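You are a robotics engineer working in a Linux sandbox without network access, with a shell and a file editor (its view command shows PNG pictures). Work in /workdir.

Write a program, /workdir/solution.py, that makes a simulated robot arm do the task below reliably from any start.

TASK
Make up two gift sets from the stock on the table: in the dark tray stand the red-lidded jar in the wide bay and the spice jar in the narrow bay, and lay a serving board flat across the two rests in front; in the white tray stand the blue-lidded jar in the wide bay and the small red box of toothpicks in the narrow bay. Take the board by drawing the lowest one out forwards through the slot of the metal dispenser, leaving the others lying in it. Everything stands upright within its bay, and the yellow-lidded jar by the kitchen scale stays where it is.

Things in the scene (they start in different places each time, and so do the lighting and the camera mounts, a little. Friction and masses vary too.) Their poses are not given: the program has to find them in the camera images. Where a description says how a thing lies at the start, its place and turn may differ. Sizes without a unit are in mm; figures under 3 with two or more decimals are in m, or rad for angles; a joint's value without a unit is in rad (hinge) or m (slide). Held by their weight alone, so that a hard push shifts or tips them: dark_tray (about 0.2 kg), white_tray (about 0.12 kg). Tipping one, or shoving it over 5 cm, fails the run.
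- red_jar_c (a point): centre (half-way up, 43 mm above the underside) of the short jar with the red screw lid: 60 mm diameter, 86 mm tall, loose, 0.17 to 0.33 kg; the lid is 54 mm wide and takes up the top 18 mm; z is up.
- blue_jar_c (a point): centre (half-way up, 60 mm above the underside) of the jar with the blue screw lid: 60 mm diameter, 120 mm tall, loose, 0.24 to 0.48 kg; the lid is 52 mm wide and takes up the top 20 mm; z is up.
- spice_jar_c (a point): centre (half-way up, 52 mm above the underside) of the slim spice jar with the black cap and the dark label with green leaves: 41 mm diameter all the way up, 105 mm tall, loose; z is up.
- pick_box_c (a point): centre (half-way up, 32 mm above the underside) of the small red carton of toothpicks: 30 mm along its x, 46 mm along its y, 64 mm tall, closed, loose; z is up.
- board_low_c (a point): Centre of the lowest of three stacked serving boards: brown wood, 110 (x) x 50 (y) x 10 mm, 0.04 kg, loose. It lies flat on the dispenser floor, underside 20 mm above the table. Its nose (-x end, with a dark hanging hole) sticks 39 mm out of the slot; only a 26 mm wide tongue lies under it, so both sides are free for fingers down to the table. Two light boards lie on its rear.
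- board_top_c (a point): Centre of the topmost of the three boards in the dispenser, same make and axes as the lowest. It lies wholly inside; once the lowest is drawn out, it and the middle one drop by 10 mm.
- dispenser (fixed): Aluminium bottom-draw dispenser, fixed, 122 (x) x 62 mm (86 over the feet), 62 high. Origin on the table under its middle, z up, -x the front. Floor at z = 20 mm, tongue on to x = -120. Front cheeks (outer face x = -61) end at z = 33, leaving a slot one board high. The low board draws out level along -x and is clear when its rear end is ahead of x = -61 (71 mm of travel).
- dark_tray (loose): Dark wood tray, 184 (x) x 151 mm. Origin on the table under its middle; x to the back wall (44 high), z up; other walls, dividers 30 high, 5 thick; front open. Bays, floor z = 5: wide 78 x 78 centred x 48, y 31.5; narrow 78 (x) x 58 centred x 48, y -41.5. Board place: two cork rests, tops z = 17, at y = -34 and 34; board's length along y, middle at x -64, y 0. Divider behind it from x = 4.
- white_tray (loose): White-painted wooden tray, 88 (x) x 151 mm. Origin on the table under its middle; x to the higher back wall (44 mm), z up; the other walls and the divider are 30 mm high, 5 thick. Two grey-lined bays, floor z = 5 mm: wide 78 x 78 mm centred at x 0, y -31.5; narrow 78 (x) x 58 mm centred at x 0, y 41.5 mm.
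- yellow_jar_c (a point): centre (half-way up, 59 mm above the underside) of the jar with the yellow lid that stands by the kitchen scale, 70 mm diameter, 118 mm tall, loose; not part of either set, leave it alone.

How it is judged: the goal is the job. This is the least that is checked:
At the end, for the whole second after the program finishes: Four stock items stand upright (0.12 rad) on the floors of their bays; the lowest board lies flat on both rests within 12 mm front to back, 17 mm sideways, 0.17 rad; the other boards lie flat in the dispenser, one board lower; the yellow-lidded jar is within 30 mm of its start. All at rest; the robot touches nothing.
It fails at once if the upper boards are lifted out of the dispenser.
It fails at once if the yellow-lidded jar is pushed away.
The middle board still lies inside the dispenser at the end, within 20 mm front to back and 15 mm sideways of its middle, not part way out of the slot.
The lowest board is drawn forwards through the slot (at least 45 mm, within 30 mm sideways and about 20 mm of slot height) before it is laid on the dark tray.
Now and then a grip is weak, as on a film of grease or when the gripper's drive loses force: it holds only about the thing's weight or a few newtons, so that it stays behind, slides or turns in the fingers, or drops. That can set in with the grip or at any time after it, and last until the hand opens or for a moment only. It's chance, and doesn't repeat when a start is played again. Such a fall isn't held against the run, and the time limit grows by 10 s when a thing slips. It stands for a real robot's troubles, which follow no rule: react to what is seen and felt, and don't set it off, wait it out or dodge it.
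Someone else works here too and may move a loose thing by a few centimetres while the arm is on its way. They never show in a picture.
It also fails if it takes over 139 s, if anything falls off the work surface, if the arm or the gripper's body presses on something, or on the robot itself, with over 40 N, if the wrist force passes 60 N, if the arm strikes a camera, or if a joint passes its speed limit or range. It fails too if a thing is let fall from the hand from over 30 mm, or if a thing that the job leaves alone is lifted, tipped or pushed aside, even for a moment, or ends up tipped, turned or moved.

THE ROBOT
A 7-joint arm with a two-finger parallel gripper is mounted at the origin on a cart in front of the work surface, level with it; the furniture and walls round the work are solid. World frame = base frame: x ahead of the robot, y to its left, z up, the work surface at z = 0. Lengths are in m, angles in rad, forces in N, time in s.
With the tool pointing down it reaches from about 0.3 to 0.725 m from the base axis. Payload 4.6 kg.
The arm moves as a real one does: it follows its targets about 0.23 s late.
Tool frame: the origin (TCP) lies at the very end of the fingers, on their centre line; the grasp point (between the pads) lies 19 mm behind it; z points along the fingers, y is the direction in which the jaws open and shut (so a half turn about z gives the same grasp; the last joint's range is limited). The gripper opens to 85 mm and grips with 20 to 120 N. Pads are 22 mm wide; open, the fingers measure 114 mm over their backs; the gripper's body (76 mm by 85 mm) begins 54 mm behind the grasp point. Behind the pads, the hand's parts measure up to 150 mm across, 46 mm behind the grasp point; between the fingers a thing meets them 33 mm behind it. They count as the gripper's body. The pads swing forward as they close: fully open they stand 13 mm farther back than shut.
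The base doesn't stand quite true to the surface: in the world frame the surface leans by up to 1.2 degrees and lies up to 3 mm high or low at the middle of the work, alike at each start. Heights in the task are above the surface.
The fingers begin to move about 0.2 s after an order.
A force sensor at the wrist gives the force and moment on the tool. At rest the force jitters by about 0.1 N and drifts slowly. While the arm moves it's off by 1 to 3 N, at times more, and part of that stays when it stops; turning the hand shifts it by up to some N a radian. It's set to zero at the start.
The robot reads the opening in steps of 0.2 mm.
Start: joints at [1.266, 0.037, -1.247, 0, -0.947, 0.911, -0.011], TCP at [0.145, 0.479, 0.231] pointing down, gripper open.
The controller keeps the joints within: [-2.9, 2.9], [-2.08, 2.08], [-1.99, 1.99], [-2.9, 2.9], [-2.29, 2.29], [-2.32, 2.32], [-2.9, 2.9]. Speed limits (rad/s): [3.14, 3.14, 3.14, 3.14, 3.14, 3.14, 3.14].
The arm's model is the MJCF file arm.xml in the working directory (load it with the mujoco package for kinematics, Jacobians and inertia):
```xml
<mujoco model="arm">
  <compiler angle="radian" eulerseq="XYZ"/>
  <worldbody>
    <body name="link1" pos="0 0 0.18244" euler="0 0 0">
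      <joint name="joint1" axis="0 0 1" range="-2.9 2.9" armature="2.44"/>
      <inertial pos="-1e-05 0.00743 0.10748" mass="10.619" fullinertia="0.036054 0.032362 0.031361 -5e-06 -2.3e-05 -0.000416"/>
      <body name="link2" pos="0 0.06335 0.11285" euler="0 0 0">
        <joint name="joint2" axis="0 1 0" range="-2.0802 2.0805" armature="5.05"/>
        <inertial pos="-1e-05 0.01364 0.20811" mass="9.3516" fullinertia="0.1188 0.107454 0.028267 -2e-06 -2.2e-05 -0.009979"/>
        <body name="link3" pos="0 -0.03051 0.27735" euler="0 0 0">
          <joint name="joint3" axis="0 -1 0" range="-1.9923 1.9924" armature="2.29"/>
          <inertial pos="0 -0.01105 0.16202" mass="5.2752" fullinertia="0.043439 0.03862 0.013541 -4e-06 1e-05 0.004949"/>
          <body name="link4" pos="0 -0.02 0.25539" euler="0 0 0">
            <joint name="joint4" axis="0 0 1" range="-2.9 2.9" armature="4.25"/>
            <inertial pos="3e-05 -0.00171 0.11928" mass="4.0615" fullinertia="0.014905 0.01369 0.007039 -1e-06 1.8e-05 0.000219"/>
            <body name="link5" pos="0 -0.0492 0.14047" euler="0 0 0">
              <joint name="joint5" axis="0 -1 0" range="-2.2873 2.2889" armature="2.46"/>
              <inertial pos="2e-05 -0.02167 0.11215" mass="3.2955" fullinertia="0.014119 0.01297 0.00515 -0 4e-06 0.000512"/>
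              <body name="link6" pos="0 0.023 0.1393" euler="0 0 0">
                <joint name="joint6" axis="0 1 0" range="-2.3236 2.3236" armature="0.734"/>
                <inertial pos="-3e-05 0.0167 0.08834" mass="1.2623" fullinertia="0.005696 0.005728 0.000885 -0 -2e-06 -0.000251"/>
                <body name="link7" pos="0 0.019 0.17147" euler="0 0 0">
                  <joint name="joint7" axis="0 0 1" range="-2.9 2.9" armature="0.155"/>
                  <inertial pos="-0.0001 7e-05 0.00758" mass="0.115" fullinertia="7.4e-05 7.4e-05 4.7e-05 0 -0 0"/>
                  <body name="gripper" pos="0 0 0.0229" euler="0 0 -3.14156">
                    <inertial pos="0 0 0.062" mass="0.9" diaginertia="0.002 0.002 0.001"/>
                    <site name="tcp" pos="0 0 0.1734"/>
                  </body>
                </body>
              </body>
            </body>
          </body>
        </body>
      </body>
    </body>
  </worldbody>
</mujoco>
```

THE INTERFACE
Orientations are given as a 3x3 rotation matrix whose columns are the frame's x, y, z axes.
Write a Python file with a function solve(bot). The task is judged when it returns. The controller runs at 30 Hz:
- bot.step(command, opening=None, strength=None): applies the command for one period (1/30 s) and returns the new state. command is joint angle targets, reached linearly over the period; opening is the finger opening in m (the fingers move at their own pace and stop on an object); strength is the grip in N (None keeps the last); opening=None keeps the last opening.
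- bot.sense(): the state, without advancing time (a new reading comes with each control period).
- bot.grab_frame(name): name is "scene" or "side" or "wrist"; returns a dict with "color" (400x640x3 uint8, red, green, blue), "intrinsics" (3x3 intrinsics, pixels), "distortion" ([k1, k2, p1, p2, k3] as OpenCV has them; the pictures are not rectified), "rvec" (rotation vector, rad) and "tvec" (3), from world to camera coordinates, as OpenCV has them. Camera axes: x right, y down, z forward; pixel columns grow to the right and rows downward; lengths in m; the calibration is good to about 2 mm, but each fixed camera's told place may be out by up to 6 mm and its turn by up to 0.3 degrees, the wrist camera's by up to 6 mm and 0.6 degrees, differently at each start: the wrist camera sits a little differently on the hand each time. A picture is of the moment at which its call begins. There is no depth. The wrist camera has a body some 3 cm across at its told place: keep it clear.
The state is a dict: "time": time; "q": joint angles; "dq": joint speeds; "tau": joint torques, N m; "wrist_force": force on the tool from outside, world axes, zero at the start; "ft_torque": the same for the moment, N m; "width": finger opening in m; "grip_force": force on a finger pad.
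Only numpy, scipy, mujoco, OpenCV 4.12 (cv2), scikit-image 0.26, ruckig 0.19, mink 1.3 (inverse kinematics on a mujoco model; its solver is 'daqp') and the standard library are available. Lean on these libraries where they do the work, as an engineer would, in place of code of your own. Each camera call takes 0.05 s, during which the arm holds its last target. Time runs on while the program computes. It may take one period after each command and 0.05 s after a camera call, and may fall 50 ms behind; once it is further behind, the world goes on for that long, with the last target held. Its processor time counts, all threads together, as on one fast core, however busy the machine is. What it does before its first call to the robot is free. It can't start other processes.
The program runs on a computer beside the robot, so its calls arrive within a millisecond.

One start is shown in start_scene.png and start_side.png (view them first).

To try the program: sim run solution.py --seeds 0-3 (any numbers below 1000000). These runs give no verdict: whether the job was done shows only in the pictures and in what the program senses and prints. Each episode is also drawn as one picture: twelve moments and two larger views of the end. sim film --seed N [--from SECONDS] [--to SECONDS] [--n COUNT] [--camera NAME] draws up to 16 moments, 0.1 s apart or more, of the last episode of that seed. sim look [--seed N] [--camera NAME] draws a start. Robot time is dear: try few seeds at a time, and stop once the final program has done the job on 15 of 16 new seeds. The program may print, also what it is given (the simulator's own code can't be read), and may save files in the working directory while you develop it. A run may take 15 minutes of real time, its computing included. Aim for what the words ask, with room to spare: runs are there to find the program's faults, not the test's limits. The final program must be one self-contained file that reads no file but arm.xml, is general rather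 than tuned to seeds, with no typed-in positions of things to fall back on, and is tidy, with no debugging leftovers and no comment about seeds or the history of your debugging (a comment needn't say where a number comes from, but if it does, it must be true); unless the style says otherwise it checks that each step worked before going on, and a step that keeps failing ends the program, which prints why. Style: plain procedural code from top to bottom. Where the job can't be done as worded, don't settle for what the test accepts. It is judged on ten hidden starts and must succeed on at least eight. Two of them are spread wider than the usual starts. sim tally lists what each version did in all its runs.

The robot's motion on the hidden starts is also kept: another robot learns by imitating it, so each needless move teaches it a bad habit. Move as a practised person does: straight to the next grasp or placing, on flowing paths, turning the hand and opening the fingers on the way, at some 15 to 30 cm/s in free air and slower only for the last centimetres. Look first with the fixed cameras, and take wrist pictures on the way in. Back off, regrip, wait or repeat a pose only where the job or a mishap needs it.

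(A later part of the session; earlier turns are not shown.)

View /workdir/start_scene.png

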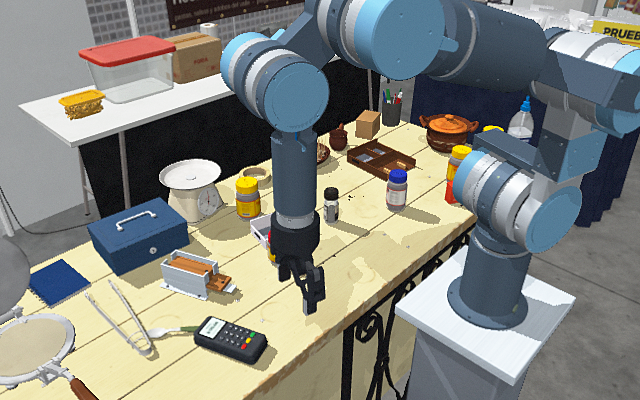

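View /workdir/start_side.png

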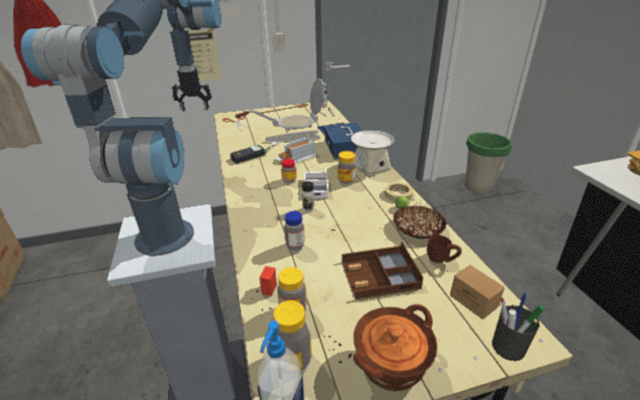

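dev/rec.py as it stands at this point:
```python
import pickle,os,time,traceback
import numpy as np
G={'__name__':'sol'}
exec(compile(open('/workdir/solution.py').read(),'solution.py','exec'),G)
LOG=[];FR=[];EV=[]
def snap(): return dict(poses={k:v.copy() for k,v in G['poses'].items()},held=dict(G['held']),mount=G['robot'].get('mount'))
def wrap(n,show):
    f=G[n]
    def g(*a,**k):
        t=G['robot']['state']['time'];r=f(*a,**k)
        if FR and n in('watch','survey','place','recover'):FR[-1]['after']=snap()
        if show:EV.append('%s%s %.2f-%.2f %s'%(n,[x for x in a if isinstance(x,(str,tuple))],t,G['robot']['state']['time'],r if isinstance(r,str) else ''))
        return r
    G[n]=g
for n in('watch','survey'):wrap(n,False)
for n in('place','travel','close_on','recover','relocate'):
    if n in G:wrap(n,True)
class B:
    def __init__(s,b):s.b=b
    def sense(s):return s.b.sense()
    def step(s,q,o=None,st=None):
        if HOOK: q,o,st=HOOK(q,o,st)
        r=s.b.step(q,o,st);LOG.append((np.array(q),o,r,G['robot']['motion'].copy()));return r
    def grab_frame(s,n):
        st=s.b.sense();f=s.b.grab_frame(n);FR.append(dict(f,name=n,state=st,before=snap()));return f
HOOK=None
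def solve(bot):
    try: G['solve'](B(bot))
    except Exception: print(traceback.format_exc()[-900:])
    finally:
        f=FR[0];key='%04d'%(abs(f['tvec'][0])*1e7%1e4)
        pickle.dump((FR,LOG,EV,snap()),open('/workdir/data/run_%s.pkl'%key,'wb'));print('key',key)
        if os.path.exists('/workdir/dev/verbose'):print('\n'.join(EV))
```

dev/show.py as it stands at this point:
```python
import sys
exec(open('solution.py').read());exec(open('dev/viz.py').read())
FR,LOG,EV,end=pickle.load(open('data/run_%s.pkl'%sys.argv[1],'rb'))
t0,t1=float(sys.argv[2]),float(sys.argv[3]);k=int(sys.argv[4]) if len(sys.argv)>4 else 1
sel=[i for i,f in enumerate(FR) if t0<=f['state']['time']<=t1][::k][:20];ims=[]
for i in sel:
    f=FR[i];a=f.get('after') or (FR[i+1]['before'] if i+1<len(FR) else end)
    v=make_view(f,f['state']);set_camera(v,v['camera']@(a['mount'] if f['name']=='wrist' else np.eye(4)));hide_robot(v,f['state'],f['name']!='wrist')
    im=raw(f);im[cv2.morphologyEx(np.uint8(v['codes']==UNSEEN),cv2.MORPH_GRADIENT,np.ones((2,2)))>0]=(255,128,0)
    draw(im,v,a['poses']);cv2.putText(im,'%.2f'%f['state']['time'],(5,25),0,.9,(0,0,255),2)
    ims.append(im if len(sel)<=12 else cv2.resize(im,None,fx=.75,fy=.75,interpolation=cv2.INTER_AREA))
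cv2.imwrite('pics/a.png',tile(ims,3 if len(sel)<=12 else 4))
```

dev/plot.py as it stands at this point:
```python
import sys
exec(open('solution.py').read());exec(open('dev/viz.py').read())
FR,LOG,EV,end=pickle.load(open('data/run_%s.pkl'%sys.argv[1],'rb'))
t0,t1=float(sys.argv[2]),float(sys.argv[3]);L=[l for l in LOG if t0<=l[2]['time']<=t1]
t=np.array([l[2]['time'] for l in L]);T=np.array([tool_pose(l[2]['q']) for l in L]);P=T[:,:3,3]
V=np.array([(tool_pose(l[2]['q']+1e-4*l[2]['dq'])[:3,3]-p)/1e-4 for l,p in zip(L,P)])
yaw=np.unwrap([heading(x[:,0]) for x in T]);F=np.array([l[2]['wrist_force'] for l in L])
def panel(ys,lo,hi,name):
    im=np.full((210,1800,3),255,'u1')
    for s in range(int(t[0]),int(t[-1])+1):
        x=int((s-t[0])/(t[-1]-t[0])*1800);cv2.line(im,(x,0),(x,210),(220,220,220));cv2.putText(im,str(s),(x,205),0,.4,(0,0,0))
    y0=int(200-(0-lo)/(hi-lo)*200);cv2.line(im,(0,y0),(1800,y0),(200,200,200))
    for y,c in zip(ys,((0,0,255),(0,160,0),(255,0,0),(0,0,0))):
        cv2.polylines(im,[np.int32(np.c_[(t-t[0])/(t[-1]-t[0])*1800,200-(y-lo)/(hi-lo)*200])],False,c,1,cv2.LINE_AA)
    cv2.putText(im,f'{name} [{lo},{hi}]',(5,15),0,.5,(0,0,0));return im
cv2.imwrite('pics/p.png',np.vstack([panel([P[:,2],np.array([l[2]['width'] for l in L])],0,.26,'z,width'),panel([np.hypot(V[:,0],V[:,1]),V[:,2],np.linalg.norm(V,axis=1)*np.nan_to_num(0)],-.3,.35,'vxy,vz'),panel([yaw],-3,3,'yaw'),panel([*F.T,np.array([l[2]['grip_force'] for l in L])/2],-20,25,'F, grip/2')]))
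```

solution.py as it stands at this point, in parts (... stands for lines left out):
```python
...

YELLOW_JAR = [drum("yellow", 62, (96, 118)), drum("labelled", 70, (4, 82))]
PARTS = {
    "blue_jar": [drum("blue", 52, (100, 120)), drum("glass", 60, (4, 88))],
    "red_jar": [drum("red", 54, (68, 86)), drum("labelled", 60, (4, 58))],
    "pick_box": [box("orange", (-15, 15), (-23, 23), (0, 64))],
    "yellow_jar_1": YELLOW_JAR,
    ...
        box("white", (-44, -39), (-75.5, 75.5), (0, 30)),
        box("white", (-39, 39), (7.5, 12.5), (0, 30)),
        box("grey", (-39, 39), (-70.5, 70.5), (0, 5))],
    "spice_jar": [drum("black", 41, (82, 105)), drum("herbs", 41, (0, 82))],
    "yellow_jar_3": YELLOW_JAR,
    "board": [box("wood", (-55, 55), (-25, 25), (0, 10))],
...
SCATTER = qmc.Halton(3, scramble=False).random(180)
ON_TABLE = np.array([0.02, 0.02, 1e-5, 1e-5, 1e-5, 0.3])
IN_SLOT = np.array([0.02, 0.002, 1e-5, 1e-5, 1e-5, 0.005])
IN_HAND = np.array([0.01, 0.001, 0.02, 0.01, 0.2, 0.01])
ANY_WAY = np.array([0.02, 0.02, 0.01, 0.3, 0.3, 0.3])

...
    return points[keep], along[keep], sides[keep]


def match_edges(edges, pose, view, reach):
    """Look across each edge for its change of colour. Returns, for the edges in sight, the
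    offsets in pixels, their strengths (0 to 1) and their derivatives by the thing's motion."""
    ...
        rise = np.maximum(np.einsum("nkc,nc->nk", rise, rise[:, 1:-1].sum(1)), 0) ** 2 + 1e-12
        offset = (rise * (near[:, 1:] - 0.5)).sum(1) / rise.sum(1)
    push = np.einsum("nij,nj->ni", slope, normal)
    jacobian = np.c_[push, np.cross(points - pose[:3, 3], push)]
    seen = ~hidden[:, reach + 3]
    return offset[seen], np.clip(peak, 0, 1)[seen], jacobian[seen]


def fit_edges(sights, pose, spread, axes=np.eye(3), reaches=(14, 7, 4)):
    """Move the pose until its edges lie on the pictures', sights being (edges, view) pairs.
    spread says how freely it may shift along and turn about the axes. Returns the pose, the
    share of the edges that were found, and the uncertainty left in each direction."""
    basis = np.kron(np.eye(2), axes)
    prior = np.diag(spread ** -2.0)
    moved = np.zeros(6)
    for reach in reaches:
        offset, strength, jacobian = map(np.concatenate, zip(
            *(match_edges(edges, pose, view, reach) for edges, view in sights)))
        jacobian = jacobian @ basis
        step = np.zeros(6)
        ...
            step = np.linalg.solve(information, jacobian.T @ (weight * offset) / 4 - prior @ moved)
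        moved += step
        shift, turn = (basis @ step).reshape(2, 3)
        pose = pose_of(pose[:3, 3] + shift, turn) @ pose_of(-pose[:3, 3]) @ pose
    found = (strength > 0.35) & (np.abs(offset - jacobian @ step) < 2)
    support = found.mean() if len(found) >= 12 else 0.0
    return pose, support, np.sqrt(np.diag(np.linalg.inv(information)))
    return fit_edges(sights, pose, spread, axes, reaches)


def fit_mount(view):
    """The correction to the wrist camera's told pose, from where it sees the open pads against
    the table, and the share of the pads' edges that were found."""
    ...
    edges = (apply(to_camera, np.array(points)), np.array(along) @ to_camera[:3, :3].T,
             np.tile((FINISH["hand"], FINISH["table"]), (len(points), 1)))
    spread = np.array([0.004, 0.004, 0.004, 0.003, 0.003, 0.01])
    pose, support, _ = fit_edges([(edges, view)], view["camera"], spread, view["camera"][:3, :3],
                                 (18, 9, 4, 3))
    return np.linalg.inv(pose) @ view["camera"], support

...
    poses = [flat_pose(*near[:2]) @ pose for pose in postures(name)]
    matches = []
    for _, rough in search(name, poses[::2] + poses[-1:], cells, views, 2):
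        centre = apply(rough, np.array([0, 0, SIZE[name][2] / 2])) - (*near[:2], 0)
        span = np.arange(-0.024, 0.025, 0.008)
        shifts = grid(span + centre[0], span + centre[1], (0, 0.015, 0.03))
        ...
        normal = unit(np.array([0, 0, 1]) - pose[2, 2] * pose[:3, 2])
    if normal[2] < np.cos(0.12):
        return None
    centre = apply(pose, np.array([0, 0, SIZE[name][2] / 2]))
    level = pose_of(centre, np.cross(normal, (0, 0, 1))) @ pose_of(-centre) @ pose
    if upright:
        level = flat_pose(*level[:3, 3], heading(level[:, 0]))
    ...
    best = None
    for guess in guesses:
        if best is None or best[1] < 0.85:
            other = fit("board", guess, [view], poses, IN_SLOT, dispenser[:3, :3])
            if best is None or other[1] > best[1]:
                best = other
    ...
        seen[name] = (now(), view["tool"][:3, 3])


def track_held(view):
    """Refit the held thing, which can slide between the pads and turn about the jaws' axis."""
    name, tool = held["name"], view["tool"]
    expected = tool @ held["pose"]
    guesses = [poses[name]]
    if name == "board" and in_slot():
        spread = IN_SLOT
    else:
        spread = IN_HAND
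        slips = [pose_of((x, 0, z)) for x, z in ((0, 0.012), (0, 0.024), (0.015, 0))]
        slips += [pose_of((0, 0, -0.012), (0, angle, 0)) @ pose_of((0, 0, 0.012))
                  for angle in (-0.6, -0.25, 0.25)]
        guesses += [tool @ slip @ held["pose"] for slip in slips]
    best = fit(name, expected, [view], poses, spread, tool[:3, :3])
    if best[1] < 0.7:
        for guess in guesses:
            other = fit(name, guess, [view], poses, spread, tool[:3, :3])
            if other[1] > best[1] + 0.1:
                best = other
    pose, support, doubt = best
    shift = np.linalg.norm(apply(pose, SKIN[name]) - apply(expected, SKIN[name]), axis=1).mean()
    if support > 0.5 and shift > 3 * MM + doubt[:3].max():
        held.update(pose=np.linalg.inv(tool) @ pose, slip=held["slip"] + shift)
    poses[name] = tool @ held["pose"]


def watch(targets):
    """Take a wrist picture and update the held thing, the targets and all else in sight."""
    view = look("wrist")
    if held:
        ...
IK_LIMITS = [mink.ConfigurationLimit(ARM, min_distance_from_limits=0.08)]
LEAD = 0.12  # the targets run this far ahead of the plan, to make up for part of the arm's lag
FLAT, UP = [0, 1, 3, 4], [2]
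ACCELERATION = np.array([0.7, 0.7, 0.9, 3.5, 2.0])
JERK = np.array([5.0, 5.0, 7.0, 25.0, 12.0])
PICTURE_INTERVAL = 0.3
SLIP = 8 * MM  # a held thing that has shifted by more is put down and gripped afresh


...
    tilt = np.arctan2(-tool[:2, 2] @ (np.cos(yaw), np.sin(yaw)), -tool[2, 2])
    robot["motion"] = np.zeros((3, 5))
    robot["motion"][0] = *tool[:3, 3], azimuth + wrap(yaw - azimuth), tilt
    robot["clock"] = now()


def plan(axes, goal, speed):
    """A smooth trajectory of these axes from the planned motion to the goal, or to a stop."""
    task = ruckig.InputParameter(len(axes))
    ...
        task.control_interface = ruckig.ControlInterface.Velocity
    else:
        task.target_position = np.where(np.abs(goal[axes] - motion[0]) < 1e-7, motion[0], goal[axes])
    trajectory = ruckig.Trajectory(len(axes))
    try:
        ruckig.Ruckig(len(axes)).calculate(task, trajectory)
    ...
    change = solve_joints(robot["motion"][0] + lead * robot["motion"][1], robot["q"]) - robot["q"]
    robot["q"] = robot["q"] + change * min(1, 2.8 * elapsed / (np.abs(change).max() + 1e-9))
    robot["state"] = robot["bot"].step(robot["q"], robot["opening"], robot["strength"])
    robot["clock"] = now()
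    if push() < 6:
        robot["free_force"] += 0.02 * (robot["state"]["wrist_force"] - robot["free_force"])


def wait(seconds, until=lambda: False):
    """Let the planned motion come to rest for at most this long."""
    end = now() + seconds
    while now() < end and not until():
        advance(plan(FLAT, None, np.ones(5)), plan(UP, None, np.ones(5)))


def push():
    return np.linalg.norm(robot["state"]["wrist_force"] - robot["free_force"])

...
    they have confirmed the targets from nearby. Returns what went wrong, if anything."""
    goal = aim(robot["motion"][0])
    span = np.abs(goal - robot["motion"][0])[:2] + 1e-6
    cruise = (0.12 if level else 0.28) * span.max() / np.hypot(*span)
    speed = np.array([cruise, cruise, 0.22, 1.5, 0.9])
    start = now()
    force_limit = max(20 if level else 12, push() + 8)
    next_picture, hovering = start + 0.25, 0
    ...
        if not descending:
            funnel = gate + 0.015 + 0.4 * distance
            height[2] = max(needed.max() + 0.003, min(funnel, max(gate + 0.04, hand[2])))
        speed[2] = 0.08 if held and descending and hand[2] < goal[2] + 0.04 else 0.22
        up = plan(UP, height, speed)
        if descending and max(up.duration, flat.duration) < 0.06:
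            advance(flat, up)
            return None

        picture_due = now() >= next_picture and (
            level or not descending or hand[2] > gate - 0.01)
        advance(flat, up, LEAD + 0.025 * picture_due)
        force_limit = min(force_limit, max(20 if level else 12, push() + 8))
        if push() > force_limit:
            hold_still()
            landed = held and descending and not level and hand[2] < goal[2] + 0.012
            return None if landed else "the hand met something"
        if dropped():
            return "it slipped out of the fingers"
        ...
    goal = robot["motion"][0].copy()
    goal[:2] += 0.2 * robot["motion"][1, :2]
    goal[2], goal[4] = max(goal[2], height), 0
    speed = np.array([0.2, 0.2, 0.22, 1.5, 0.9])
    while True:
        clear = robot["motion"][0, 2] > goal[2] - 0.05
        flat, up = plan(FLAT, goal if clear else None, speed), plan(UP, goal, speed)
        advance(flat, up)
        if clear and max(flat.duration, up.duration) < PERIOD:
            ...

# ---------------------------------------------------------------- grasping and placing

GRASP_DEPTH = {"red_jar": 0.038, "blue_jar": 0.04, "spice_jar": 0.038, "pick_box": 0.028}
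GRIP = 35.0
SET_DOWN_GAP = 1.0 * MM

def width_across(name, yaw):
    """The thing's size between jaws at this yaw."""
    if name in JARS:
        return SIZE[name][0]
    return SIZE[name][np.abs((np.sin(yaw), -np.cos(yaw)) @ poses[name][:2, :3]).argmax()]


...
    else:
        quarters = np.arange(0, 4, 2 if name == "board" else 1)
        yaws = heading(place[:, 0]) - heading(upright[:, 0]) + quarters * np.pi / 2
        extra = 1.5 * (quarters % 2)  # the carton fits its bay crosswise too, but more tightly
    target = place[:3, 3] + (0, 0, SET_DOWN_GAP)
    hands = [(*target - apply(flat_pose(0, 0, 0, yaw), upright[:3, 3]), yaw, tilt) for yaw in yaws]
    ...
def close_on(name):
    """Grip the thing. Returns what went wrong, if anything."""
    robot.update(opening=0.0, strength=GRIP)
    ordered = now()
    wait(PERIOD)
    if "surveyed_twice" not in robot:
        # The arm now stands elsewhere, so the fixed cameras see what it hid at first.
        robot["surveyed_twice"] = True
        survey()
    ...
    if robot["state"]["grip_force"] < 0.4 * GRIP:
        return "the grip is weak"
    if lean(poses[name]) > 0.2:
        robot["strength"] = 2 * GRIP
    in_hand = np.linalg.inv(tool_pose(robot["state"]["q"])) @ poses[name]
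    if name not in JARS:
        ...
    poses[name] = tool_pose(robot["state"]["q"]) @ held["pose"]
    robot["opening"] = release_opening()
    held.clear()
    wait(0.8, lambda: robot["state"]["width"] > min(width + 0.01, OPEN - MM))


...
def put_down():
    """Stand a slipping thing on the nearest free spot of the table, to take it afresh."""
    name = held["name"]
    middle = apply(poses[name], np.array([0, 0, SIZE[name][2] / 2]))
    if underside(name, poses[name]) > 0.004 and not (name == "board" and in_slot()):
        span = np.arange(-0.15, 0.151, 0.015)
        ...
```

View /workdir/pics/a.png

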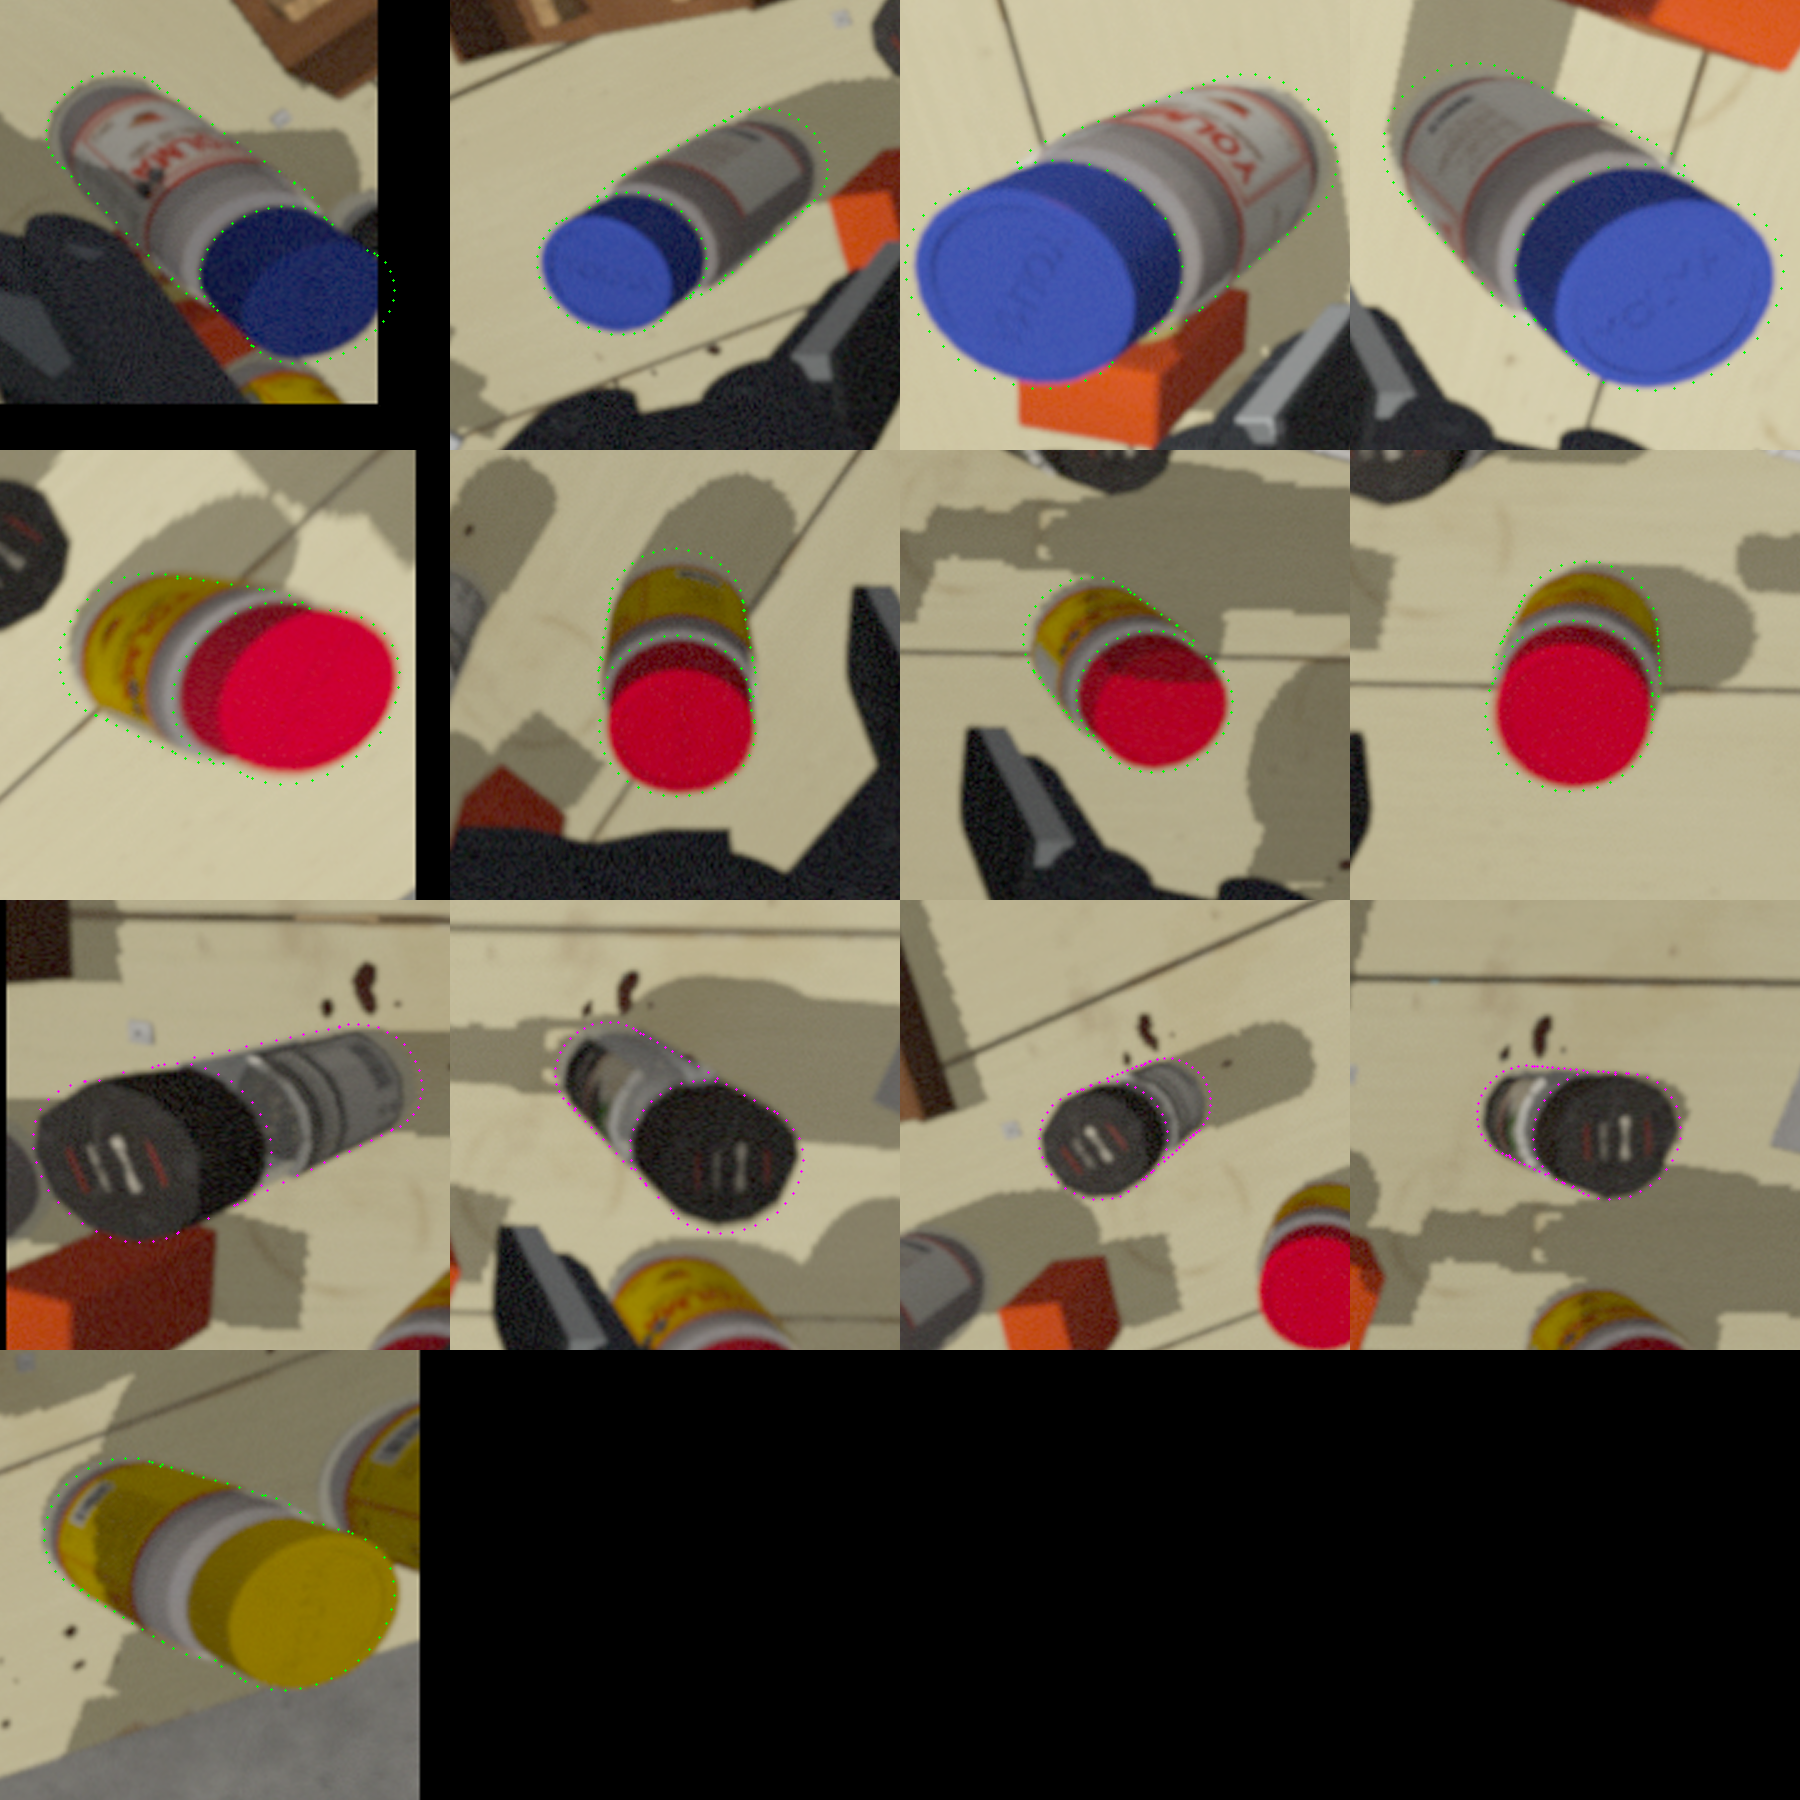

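```bash
cd /workdir; python - <<'E'
exec(open('dev/ed.py').read())
rep('drum("glass", 60, (4, 88))]','drum("glass", 60, (12, 88)),\n                 drum("glass", 42, (0, 12))]')
rep('drum("labelled", 60, (4, 58))]','drum("labelled", 60, (12, 58)),\n                drum("glass", 42, (0, 12))]')
rep('drum("herbs", 41, (0, 82))]','drum("herbs", 41, (10, 82)),\n                  drum("glass", 28, (0, 10))]')
rep("def match_edges(edges, pose, view, reach):","def match_edges(edges, pose, view, reach, pivot):")
rep("np.cross(points - pose[:3, 3], push)","np.cross(points - pivot, push)")
rep("def fit_edges(sights, pose, spread, axes=np.eye(3), reaches=(14, 7, 4)):","def fit_edges(sights, pose, spread, frame, reaches):")
rep("turn about the axes. Returns","turn about the frame's axes. Returns")
rep("basis = np.kron(np.eye(2), axes)","basis, pivot = np.kron(np.eye(2), frame[:3, :3]), frame[:3, 3]")
rep("match_edges(edges, pose, view, reach) for","match_edges(edges, pose, view, reach, pivot) for")
rep("pose_of(pose[:3, 3] + shift, turn) @ pose_of(-pose[:3, 3]) @ pose\n    found","pose_of(pivot + shift, turn) @ pose_of(-pivot) @ pose\n    found")
sub("def fit(","def fit_mount",'''def middle_of(name, pose):
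    return apply(pose, np.array([0, 0, SIZE[name][2] / 2]))


def fit(name, pose, views, others, spread=ON_TABLE, frame=None, reaches=(14, 7, 4)):
    sights = [(outline(name, pose, view, others), view) for view in views]
    frame = pose_of(middle_of(name, pose)) if frame is None else frame
    return fit_edges(sights, pose, spread, frame, reaches)


''')
rep("apply(rough, np.array([0, 0, SIZE[name][2] / 2]))","middle_of(name, rough)")
rep("apply(pose, np.array([0, 0, SIZE[name][2] / 2]))\n    level","middle_of(name, pose)\n    level")
rep("apply(poses[name], np.array([0, 0, SIZE[name][2] / 2]))","middle_of(name, poses[name])")
rep('''spread, view["camera"][:3, :3],
                                 (18, 9, 4, 3))''','''spread, view["camera"],
                                 (18, 9, 4, 3))''')
rep("IN_SLOT, dispenser[:3, :3])","IN_SLOT, dispenser)")
rep("IN_HAND = np.array([0.01, 0.001, 0.02, 0.01, 0.2, 0.01])","IN_HAND = np.array([0.003, 0.001, 0.01, 0.005, 0.1, 0.005])")
sub("def track_held","def watch(",'''def track_held(view):
    """Refit the held thing, which can slide between the pads and turn about the jaws' axis."""
    name, tool = held["name"], view["tool"]
    expected = tool @ held["pose"]
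    pads = tool @ pose_of((0, 0, -0.012))
    spread, guesses = IN_SLOT, [expected, poses[name]]
    if name != "board" or not in_slot():
        slips = [pose_of((0, 0, -drop)) for drop in (0.008, 0.016)]
        slips += [pads @ pose_of(rotvec=(0, angle, 0)) @ np.linalg.inv(pads)
                  for angle in (-0.6, -0.25, 0.25)]
        spread, guesses = IN_HAND, guesses + [slip @ expected for slip in slips]
    poses[name] = expected
    unmoved = fit(name, expected, [view], poses, np.minimum(spread, 0.0002), pads, (4,))[1]
    if unmoved > 0.75:
        return
    pose, support = expected, 0.0
    for guess in guesses:
        if support < 0.8:
            other = fit(name, guess, [view], poses, spread, pads)
            if other[1] > support + 0.05 and other[0][2, 3] < expected[2, 3] + 2 * MM:
                pose, support, _ = other
    shift = np.linalg.norm(apply(pose, SKIN[name]) - apply(expected, SKIN[name]), axis=1).mean()
    if support > max(0.55, unmoved + 0.15) and shift > 2.5 * MM:
        held.update(pose=np.linalg.inv(tool) @ pose, slip=held["slip"] + shift)
        poses[name] = pose


''')
rep('{"red_jar": 0.038, "blue_jar": 0.04, "spice_jar": 0.038, "pick_box": 0.028}','{"red_jar": 0.022, "blue_jar": 0.024, "spice_jar": 0.028, "pick_box": 0.019}')
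rep("GRIP = 35.0","GRIP = 26.0");rep('robot["strength"] = 2 * GRIP','robot["strength"] = 3 * GRIP')
rep("        return SIZE[name][0]\n",'        return 2 * PARTS[name][0]["half"][0]\n')
rep("extra = 1.5 * (quarters % 2)","extra = 3.0 * (quarters % 2)")
rep("def plan(axes, goal, speed):","def plan(axes, goal, speed, arrival_speed=0.0):")
rep('''    trajectory = ruckig.Trajectory''','''        task.target_velocity = np.full(len(axes), arrival_speed)
    trajectory = ruckig.Trajectory''')
sub('''        speed[2] = 0.08 if held''',"        picture_due =",'''        landing = held and descending and not level
        if landing and hand[2] > goal[2] + 0.01:
            up = plan(UP, height + 0.006, speed, -LANDING_SPEED)
        else:
            up = plan(UP, height, np.minimum(speed, LANDING_SPEED * 1.5) if landing else speed)
            if descending and max(up.duration, flat.duration) < (0.06 if held else 0.18):
                robot["goal"] = goal
                advance(flat, up)
                return None

''')
rep("            landed = held and descending and not level and hand[2] < goal[2] + 0.012\n            return None if landed else","            return None if landing and hand[2] < goal[2] + 0.012 else")
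rep("level or not descending or hand[2] > gate - 0.01)","level or not descending or hand[2] > (goal[2] + 0.02 if held else gate - 0.01))")
rep("PICTURE_INTERVAL = 0.3\n","LANDING_SPEED = 0.04\nPICTURE_INTERVAL = 0.3\n")
sub("def wait(","def push",'''def wait(seconds, until=lambda: False):
    """Finish the move under way, or brake if it was broken off, for at most this long."""
    end = now() + seconds
    while now() < end and not until():
        advance(plan(FLAT, robot["goal"], SPEED), plan(UP, robot["goal"], SPEED))


''')
rep("ACCELERATION = ","SPEED = np.array([0.28, 0.28, 0.22, 1.5, 0.9])\nACCELERATION = ")
rep('''    cruise = (0.12 if level else 0.28) * span.max() / np.hypot(*span)
    speed = np.array([cruise, cruise, 0.22, 1.5, 0.9])
''','''    speed = SPEED.copy()
    speed[:2] *= (0.45 if level else 1) * span.max() / np.hypot(*span)
    robot["goal"] = None
''')
rep('''    speed = np.array([0.2, 0.2, 0.22, 1.5, 0.9])
    while True:''','''    robot["goal"] = goal
    while True:''')
rep("goal if clear else None, speed), plan(UP, goal, speed)","goal if clear else None, SPEED), plan(UP, goal, SPEED)")
rep('''    robot["clock"] = now()


def plan''','''    robot.update(clock=now(), goal=None)


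def plan''')
rep('''    ordered = now()
    wait(PERIOD)
    if "surveyed_twice" not in robot:
''','''    ordered = now()
    wait(0.2)
    if "surveyed_twice" not in robot:
''')
rep("min(width + 0.01, OPEN - MM))","min(width + 0.008, OPEN - MM))")
save()
E
sim run dev/rec.py --seeds 2;  python dev/show.py 1308 7 40 3; python dev/plot.py 1308 0 50
```

View /workdir/pics/a.png

View /workdir/pics/p.png

```text
seed 2: stopped at 38.46 s: the program stopped with an error, or used up its computing time (38.46 s, 1.99 s of it while the program computed)
  peaks (forces smoothed over 0.04 s; joint_speed as a share of its limit): {'wrist_N': 25.25, 'joint_speed': 0.39}; upsets: ['red_jar was moved 19 mm at 8.1 s']
  printed:
    Traceback (most recent call last):
      File "/workdir/dev/rec.py", line 32, in solve
        pickle.dump((FR,LOG,EV,snap()),open('/workdir/data/run_%s.pkl'%key,'wb'));print('key',key)
        ~~~~~~~~~~~^^^^^^^^^^^^^^^^^^^^^^^^^^^^^^^^^^^^^^^^^^^^^^^^^^^^^^^^^^^^^^
    OSError: [Errno 27] File too large
    16.9 s, blue_jar: the wrist camera does not find the white_tray
    27.7 s, pick_box: the wrist camera does not find the pick_box
    31.6 s, pick_box: it slides in the fingers
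    Both gift sets are made up after 38.5 s.
seed 2 drawn, picture: /workdir/pics/film_29_2.png
1 run
Traceback (most recent call last):
  File "/workdir/dev/show.py", line 3, in <module>
    FR,LOG,EV,end=pickle.load(open('data/run_%s.pkl'%sys.argv[1],'rb'))
                  ~~~~~~~~~~~^^^^^^^^^^^^^^^^^^^^^^^^^^^^^^^^^^^^^^^^^^
_pickle.UnpicklingError: pickle data was truncated
Traceback (most recent call last):
  File "/workdir/dev/plot.py", line 3, in <module>
    FR,LOG,EV,end=pickle.load(open('data/run_%s.pkl'%sys.argv[1],'rb'))
                  ~~~~~~~~~~~^^^^^^^^^^^^^^^^^^^^^^^^^^^^^^^^^^^^^^^^^^
_pickle.UnpicklingError: pickle data was truncated
```

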